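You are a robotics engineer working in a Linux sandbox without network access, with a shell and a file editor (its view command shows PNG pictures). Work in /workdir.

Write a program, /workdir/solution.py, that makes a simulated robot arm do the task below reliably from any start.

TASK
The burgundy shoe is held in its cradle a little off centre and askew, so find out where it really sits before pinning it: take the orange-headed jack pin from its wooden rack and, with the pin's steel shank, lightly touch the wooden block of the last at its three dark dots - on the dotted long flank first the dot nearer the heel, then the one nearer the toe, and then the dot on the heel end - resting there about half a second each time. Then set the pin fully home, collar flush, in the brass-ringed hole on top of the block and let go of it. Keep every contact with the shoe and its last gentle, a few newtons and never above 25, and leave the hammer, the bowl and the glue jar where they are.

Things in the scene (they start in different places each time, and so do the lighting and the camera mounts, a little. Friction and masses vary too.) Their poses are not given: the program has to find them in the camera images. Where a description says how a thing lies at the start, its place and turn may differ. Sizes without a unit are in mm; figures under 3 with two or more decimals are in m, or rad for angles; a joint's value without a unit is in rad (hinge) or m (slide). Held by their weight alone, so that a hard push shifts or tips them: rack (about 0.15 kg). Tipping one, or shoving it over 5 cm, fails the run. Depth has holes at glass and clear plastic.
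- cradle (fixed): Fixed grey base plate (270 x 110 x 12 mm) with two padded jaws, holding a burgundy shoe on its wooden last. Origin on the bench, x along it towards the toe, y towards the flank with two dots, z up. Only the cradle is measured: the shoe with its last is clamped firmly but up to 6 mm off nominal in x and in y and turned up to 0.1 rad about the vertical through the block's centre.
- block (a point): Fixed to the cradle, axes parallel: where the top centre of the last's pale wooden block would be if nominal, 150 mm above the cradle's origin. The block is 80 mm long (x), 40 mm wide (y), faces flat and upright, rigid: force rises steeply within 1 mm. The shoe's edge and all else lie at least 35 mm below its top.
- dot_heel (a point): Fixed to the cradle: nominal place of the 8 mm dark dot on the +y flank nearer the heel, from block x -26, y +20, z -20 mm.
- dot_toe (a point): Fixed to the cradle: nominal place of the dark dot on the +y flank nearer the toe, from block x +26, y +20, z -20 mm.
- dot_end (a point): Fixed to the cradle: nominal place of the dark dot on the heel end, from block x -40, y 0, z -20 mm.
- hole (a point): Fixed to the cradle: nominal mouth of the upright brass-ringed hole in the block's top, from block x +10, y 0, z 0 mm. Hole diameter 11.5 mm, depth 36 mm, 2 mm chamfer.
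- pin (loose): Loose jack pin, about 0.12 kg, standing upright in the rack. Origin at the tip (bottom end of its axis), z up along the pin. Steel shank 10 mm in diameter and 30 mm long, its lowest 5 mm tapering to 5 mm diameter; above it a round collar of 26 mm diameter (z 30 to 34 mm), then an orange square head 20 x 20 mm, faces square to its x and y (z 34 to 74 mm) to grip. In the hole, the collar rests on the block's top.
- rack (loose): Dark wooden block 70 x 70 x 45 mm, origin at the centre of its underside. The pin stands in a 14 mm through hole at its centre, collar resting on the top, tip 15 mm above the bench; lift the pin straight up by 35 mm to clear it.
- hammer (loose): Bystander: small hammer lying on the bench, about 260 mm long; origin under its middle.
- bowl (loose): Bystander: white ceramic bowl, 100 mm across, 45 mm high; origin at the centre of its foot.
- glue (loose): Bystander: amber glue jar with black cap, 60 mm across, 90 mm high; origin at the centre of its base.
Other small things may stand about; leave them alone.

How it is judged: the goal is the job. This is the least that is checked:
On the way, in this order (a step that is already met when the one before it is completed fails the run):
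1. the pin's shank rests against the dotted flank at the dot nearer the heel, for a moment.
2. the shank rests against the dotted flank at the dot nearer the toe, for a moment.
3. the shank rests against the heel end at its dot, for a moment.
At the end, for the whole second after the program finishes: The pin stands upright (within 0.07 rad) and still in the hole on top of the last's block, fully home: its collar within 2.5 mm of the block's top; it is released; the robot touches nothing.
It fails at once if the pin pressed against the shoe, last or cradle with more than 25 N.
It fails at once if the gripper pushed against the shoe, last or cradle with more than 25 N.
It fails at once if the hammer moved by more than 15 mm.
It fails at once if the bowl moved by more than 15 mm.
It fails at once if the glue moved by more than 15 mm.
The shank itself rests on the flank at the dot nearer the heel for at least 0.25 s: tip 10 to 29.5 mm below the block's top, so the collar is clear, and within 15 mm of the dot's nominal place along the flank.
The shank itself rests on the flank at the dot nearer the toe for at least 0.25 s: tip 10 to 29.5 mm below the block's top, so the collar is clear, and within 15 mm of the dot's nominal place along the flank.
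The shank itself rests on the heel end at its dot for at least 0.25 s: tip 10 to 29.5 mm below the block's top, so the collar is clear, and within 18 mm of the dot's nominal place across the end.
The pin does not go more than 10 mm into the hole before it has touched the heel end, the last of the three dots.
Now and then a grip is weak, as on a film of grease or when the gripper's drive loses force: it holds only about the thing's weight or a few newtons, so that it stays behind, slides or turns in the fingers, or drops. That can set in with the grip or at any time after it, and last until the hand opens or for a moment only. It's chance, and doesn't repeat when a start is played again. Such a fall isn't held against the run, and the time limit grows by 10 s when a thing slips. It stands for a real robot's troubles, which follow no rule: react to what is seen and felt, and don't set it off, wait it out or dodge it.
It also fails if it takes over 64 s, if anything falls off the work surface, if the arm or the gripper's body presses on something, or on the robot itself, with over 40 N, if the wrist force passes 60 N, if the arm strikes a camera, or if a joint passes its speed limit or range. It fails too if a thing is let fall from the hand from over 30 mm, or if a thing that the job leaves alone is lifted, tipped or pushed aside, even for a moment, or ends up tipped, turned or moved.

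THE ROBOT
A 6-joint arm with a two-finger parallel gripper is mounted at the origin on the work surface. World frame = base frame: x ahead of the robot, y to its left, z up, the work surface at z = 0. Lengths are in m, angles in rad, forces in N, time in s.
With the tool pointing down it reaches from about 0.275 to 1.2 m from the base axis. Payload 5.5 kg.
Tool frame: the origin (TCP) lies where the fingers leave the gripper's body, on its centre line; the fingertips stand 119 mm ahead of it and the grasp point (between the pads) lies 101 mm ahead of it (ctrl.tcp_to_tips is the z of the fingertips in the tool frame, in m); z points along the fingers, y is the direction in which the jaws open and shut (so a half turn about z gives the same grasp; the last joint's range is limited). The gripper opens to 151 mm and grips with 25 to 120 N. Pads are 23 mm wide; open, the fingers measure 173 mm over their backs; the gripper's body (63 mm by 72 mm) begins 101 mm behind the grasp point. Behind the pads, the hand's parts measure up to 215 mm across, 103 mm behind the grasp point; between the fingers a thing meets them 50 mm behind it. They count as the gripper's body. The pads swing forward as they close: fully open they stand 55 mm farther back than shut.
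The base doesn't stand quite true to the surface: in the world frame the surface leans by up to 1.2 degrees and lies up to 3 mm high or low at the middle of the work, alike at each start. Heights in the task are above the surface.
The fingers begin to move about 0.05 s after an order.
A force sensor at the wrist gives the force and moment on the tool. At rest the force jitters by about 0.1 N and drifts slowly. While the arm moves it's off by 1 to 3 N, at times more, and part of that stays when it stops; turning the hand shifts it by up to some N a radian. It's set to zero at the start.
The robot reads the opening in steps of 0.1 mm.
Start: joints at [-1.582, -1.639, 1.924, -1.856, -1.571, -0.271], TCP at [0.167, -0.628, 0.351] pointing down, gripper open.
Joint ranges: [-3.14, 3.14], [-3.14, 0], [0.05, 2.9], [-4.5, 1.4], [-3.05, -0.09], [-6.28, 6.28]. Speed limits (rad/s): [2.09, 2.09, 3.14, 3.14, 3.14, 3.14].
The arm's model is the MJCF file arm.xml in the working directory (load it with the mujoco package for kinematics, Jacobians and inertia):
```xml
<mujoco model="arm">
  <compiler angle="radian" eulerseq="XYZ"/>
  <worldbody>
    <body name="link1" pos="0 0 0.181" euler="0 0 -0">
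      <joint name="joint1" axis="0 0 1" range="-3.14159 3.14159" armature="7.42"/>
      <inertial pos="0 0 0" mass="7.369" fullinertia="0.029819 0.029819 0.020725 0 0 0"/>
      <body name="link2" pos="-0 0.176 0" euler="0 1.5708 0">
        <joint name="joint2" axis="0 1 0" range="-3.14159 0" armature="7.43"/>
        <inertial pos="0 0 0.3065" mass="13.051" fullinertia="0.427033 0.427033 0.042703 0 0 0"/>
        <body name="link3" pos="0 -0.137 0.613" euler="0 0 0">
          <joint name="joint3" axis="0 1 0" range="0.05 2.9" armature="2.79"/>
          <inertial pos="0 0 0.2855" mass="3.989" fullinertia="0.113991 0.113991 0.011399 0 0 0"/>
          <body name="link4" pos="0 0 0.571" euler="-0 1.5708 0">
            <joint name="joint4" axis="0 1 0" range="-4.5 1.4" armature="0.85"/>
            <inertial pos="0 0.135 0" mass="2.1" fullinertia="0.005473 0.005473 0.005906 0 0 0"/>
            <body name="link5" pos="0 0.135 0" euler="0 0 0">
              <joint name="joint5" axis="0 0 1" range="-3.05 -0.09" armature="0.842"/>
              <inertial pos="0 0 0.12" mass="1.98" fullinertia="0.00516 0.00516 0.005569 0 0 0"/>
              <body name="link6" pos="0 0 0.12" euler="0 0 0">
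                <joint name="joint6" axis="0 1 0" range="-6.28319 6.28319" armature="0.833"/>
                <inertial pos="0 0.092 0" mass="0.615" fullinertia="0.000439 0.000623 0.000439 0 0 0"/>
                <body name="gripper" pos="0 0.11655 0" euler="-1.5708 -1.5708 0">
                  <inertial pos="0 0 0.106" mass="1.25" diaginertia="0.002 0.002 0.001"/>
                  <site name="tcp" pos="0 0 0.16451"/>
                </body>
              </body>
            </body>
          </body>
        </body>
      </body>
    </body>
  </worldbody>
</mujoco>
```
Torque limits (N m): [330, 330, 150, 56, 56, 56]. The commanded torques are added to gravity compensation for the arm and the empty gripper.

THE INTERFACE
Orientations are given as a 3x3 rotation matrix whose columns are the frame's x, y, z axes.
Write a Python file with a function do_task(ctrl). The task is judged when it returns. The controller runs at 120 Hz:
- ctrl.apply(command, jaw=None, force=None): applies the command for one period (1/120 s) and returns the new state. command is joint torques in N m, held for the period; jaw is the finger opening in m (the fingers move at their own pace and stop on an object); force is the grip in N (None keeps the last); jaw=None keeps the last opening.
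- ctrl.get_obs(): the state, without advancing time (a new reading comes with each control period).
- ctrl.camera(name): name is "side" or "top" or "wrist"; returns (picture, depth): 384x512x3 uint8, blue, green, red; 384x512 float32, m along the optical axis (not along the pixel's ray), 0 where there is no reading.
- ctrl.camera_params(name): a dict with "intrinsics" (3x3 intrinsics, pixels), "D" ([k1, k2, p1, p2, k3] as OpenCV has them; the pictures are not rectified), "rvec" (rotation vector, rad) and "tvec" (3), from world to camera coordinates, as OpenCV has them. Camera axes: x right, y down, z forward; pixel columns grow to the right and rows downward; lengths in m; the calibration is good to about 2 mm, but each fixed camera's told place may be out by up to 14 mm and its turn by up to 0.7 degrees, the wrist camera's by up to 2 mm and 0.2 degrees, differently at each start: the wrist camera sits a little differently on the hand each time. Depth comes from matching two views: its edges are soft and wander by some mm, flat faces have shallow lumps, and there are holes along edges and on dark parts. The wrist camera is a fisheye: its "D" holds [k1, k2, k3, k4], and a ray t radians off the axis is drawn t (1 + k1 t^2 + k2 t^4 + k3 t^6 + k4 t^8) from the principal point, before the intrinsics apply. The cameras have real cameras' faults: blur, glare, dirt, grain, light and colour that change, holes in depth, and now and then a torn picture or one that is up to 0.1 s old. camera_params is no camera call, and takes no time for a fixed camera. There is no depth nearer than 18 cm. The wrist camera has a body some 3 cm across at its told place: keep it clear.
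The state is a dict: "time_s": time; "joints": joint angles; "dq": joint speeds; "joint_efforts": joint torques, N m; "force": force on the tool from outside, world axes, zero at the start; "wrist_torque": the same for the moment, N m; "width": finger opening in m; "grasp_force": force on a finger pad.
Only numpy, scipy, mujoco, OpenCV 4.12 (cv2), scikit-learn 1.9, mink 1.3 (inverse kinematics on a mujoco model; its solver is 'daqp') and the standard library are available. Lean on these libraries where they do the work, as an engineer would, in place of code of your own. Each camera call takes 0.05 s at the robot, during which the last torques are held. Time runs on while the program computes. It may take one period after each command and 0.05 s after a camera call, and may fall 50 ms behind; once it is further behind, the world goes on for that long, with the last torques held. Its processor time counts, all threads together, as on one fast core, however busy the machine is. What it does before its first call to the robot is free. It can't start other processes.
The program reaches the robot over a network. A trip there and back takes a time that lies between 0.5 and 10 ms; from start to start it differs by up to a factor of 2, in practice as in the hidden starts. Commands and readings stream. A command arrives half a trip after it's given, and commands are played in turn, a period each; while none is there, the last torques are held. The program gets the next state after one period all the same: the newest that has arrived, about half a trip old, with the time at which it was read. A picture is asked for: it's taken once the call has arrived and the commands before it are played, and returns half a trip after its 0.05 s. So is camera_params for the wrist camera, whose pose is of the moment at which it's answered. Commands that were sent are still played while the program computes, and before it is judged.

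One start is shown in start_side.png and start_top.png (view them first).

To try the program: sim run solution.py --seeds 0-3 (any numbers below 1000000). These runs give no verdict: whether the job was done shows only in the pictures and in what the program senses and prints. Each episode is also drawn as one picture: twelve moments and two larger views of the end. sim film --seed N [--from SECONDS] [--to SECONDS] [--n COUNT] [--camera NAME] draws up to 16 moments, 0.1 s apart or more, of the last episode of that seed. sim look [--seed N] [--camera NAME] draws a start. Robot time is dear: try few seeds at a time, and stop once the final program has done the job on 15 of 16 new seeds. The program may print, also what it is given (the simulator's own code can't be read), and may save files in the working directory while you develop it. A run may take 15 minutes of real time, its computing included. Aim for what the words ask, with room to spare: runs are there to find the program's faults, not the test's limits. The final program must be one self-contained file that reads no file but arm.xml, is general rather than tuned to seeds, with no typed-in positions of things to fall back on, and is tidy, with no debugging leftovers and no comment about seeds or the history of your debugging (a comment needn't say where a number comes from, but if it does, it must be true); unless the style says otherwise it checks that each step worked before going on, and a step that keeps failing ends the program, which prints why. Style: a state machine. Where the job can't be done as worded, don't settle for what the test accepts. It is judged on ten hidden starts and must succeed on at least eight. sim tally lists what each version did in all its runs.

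```bash
cd /workdir; ls -la; sim --help; nproc; python -V
```

View /workdir/start_side.png

View /workdir/start_top.png

```text
total 760
drwxr-xr-x  3 agent agent   4096 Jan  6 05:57 .
drwxr-xr-x 23 root  root    4096 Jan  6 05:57 ..
-rw-r--r--  1 agent agent   1917 Jan  1  1970 arm.xml
drwxr-xr-x  2 agent agent   4096 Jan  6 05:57 pics
-rw-r--r--  1 agent agent 485002 Jan  1  1970 start_side.png
-rw-r--r--  1 agent agent 271386 Jan  1  1970 start_top.png
usage: sim [-h] {run,look,film,tally} ...

positional arguments:
  {run,look,film,tally}

options:
  -h, --help            show this help message and exit
4
Python 3.13.15
```

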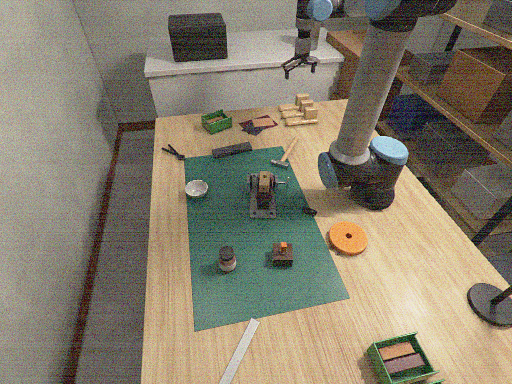

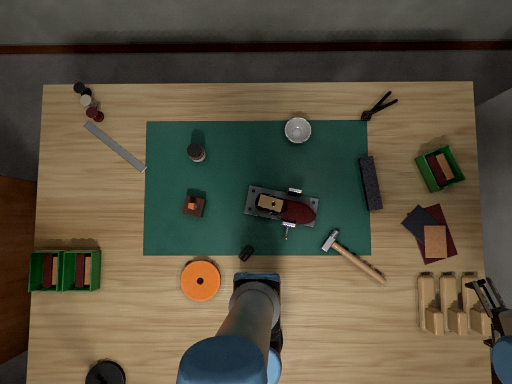

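```bash
cd /workdir; for c in run look film tally; do sim $c --help; done; cat arm.xml | head -5; ls pics; for s in 1 2 3 4; do sim look --seed $s; done; ls pics
```

```text
usage: sim run [-h] [--seeds SEEDS] [--film] program

positional arguments:
  program

options:
  -h, --help     show this help message and exit
  --seeds SEEDS
  --film
usage: sim look [-h] [--seed SEED] [--camera CAMERA]

options:
  -h, --help       show this help message and exit
  --seed SEED
  --camera CAMERA
usage: sim film [-h] [--seed SEED] [--from START] [--to STOP] [--n N]
                [--camera CAMERA]

options:
  -h, --help       show this help message and exit
  --seed SEED
  --from START
  --to STOP
  --n N
  --camera CAMERA
usage: sim tally [-h] [program]

positional arguments:
  program

options:
  -h, --help  show this help message and exit
<mujoco model="arm">
  <compiler angle="radian" eulerseq="XYZ"/>
  <worldbody>
    <body name="link1" pos="0 0 0.181" euler="0 0 -0">
      <joint name="joint1" axis="0 0 1" range="-3.14159 3.14159" armature="7.42"/>
picture: /workdir/pics/look_1.png
picture: /workdir/pics/look_2.png
picture: /workdir/pics/look_3.png
picture: /workdir/pics/look_4.png
look_1.png
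look_2.png
look_3.png
look_4.png
```

```bash
cd /workdir; for s in 1 2 3 4 5 6 7 8; do sim look --seed $s --camera top; done; ls pics; python -c "
import cv2,glob
for f in glob.glob('pics/*'): print(f,cv2.imread(f).shape)"
```

```text
picture: /workdir/pics/look_5.png
picture: /workdir/pics/look_6.png
picture: /workdir/pics/look_7.png
picture: /workdir/pics/look_8.png
picture: /workdir/pics/look_9.png
picture: /workdir/pics/look_10.png
picture: /workdir/pics/look_11.png
picture: /workdir/pics/look_12.png
look_1.png
look_10.png
look_11.png
look_12.png
look_2.png
look_3.png
look_4.png
look_5.png
look_6.png
look_7.png
look_8.png
look_9.png
pics/look_12.png (384, 512, 3)
pics/look_5.png (384, 512, 3)
pics/look_10.png (384, 512, 3)
pics/look_8.png (384, 512, 3)
pics/look_9.png (384, 512, 3)
pics/look_4.png (384, 512, 3)
pics/look_3.png (384, 512, 3)
pics/look_6.png (384, 512, 3)
pics/look_7.png (384, 512, 3)
pics/look_11.png (384, 512, 3)
pics/look_1.png (384, 512, 3)
pics/look_2.png (384, 512, 3)
```

```bash
cd /workdir; python -c "
import cv2,numpy as np
I=[cv2.imread(f'pics/look_{i}.png') for i in range(1,13)]
cv2.imwrite('m.png',np.vstack([np.hstack(I[i:i+4]) for i in (0,4,8)]))"
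```

View /workdir/m.png

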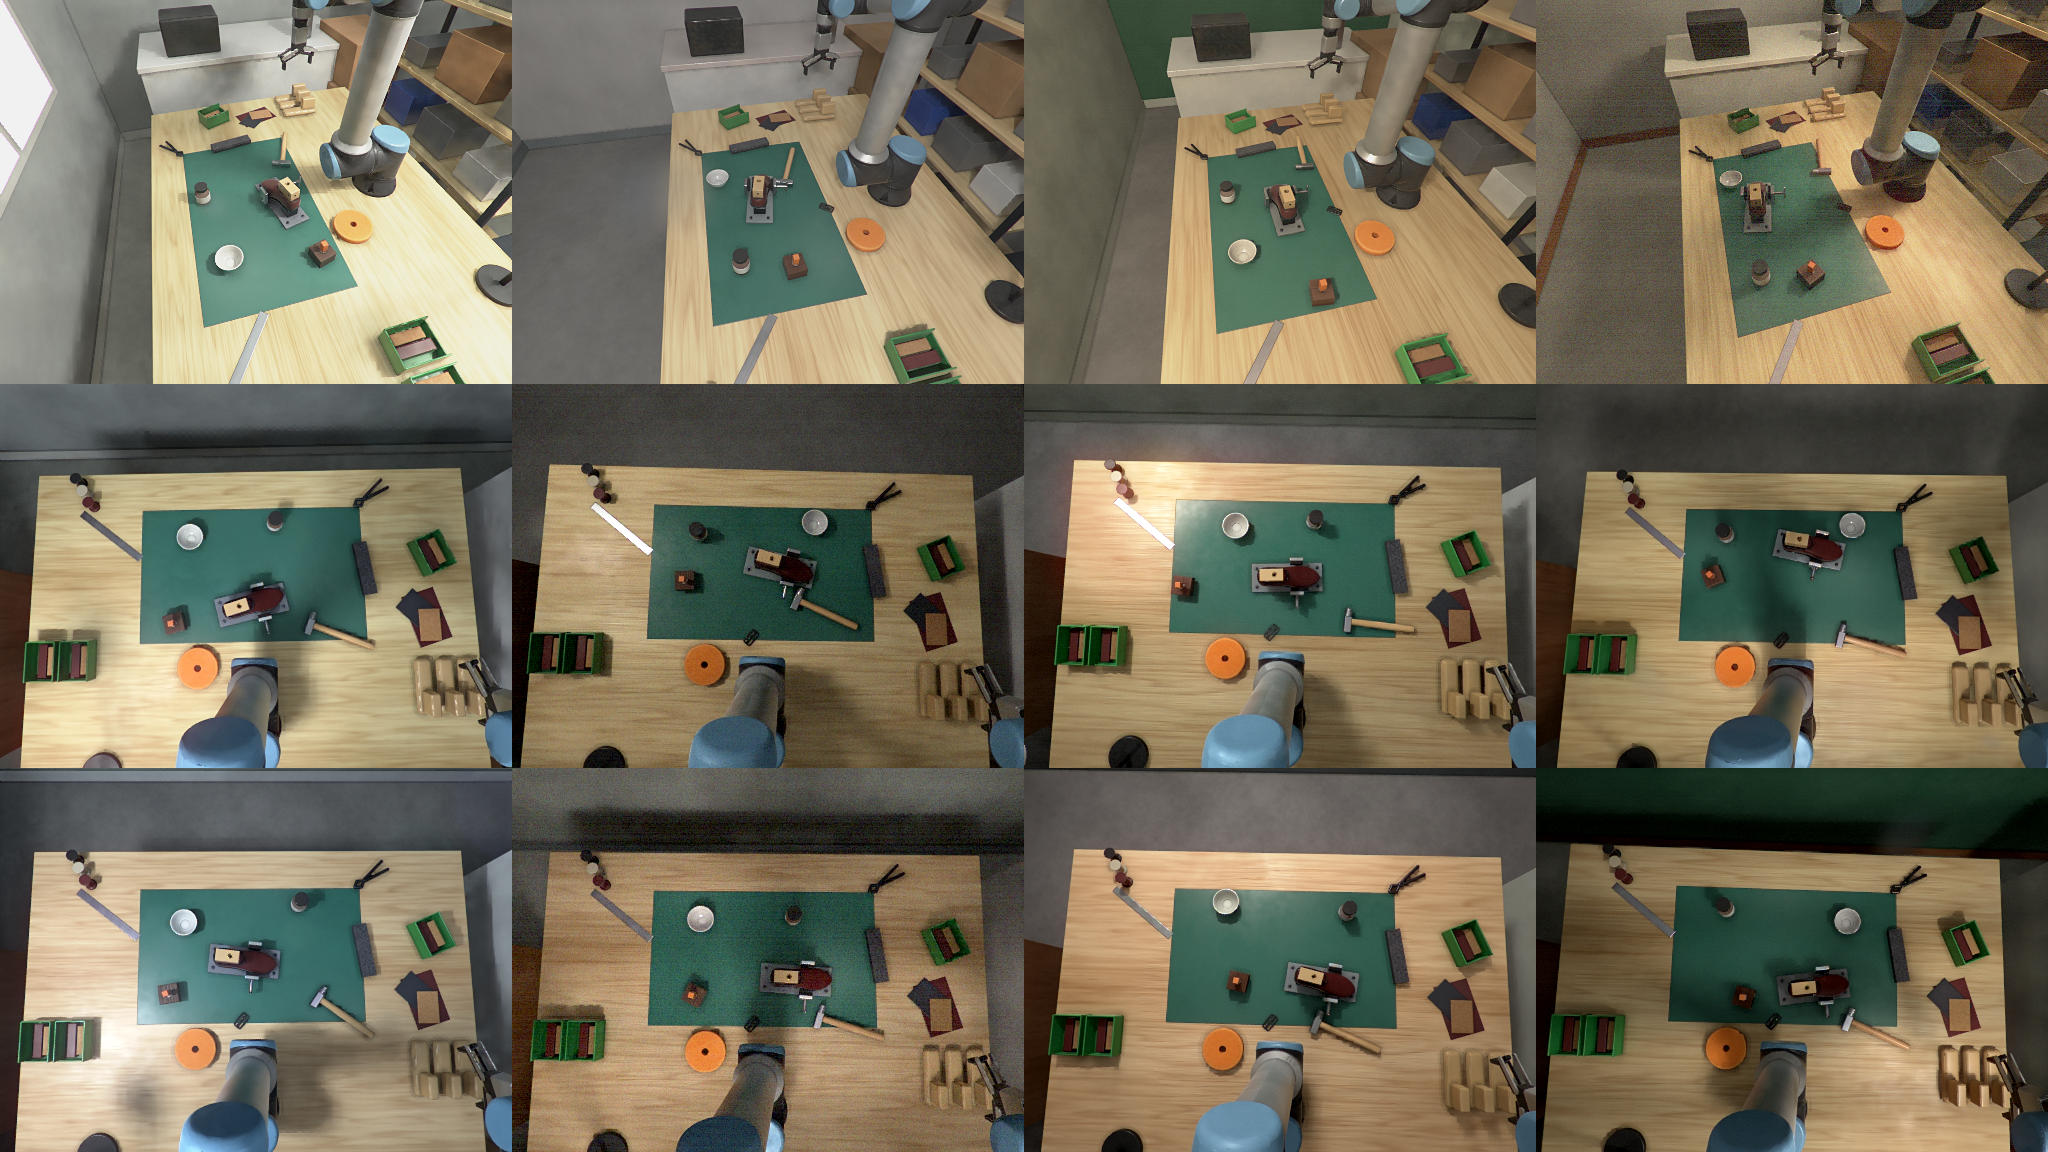

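```bash
cd /workdir; mkdir -p d; cat > ex1.py <<'E'
import numpy as np, mujoco, pickle, time, cv2
from scipy.spatial.transform import Rotation as Rot
m=mujoco.MjModel.from_xml_path('arm.xml'); d=mujoco.MjData(m)
def fk(q):
    d.qpos[:]=q; mujoco.mj_kinematics(m,d); mujoco.mj_comPos(m,d)
    J=np.zeros((6,6)); mujoco.mj_jacSite(m,d,J[:3],J[3:],0)
    return d.site_xpos[0].copy(), d.site_xmat[0].reshape(3,3).copy(), J
def ik(p,R,q):
    q=q.copy()
    for i in range(100):
        a,B,J=fk(q); e=np.r_[p-a,Rot.from_matrix(R@B.T).as_rotvec()]
        s=np.linalg.solve(J,e); q+=s*min(1,.2/(abs(s).max()+1e-9))
    return q
def do_task(ctrl):
    o=ctrl.get_obs(); out={'log':[],'pics':[]}
    print(o, ctrl.tcp_to_tips); q0=np.array(o['joints']); print(fk(q0)[:2])
    def snap(n):
        im,dp=ctrl.camera(n); cp=ctrl.camera_params(n); o=ctrl.get_obs()
        out['pics'].append((n,im,dp,cp,o))
    for n in('top','side','wrist'): snap(n); print(n,out['pics'][-1][3])
    p,R,_=fk(q0)
    def move(qa,qb,T,hold=.7,jaw=None):
        for k in range(int((T+hold)*120)):
            s=min(1,k/120/T); o=ctrl.get_obs(); q=np.array(o['joints']); dq=np.array(o['dq'])
            qd=qa+(qb-qa)*(10*s**3-15*s**4+6*s**5); vd=(qb-qa)*(30*s**2-60*s**3+30*s**4)/T; ad=(qb-qa)*(60*s-180*s*s+120*s**3)/T/T
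            d.qpos[:]=q; d.qvel[:]=vd; mujoco.mj_forward(m,d); M=np.zeros((6,6)); mujoco.mj_fullM(m,d,M) if False else None
            a=ad+400*(qd-q)+32*(vd-dq); t=np.zeros(6); mujoco.mj_mulM(m,d,t,a); t+=d.qfrc_bias
            o2=ctrl.apply(t,jaw=jaw); out['log'].append((o,qd,vd,ad,t))
    m.opt.gravity[:]=0
    q=q0
    Rz=Rot.from_euler('z',np.pi/2).as_matrix()
    for P,T in(([.55,-.0,.38],2.5),([.55,.25,.30],1.5),([.55,.24,.30],2)):
        qb=ik(np.array(P),Rz@R,q); move(q,qb,T,jaw=.05); q=qb; snap('wrist'); print(q-ctrl.get_obs()['joints'])
    snap('side')
    pickle.dump(out,open('d/ex1.pkl','wb'))
E
sim run ex1.py --seeds 0
```

```text
seed 0: ran (9.76 s)
  peaks (forces smoothed over 0.04 s; joint_speed as a share of its limit): {'wrist_N': 1.51, 'joint_speed': 0.45}
  printed:
    {'time_s': 0.0, 'joints': array([-1.582005  , -1.63833681,  1.92516175, -1.85598939, -1.57080199,
           -0.27100683]), 'dq': array([ 1.02174639e-03, -5.89195358e-04, -2.06360096e-03, -8.57685330e-04,
           -1.69836994e-03, -6.79558249e-05]), 'joint_efforts': array([ 2.62900650e-01, -4.00661039e+01, -4.72506280e+01, -4.54350849e+00,
            3.15238145e-02,  2.52620077e-03]), 'force': array([0., 0., 0.]), 'wrist_torque': array([-2.84338169e-05, -4.00072888e-04,  2.42008251e-04]), 'grasp_force': 0.0, 'width': 0.150795} 0.1187
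    (array([ 0.16697217, -0.62775393,  0.34980354]), array([[ 2.56889051e-01, -9.66440901e-01,  9.15740782e-06],
           [-9.66439608e-01, -2.56888692e-01,  1.63823450e-03],
           [-1.58090439e-03, -4.29694588e-04, -9.99998658e-01]]))
    top {'intrinsics': array([[330.53333333,   0.        , 255.5       ],
           [  0.        , 330.53333333, 191.5       ],
           [  0.        ,   0.        ,   1.        ]]), 'D': array([-0.,  0.,  0.,  0.,  0.]), 'rvec': array([ 2.15349563, -2.1821585 ,  0.10692484]), 'tvec': array([-0.01184368,  0.55062613,  1.19987095])}
    side {'intrinsics': array([[293.08 ,   0.   , 257.484],
           [  0.   , 293.168, 186.324],
           [  0.   ,   0.   ,   1.   ]]), 'D': array([-0.0326 ,  0.03686, -0.00016, -0.00024, -0.01284]), 'rvec': array([ 0.28476575,  2.79801879, -1.12750102]), 'tvec': array([0.52420212, 0.01397463, 1.29625919])}
    wrist {'intrinsics': array([[335.44,   0.  , 255.5 ],
           [  0.  , 335.2 , 191.5 ],
           [  0.  ,   0.  ,   1.  ]]), 'D': array([-0.012,  0.   ,  0.   ,  0.   ]), 'rvec': array([-0.39404697,  3.01755284,  0.56137207]), 'tvec': array([-0.02518355,  0.53364503,  0.6927194 ])}
    [-3.70672191e-05  6.85707032e-05 -3.98046924e-05  4.06024353e-05
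      1.36573637e-06  2.83799729e-05]
    [-1.39332602e-04  1.23002787e-04 -1.56326489e-05 -5.63013429e-05
      3.25871569e-05 -3.38376048e-05]
    [ 7.70974486e-05 -2.84009517e-05  6.92214084e-05  4.57325706e-05
      5.27400471e-07 -1.01622628e-05]
seed 0 drawn, picture: /workdir/pics/film_1_0.png
1 run
```

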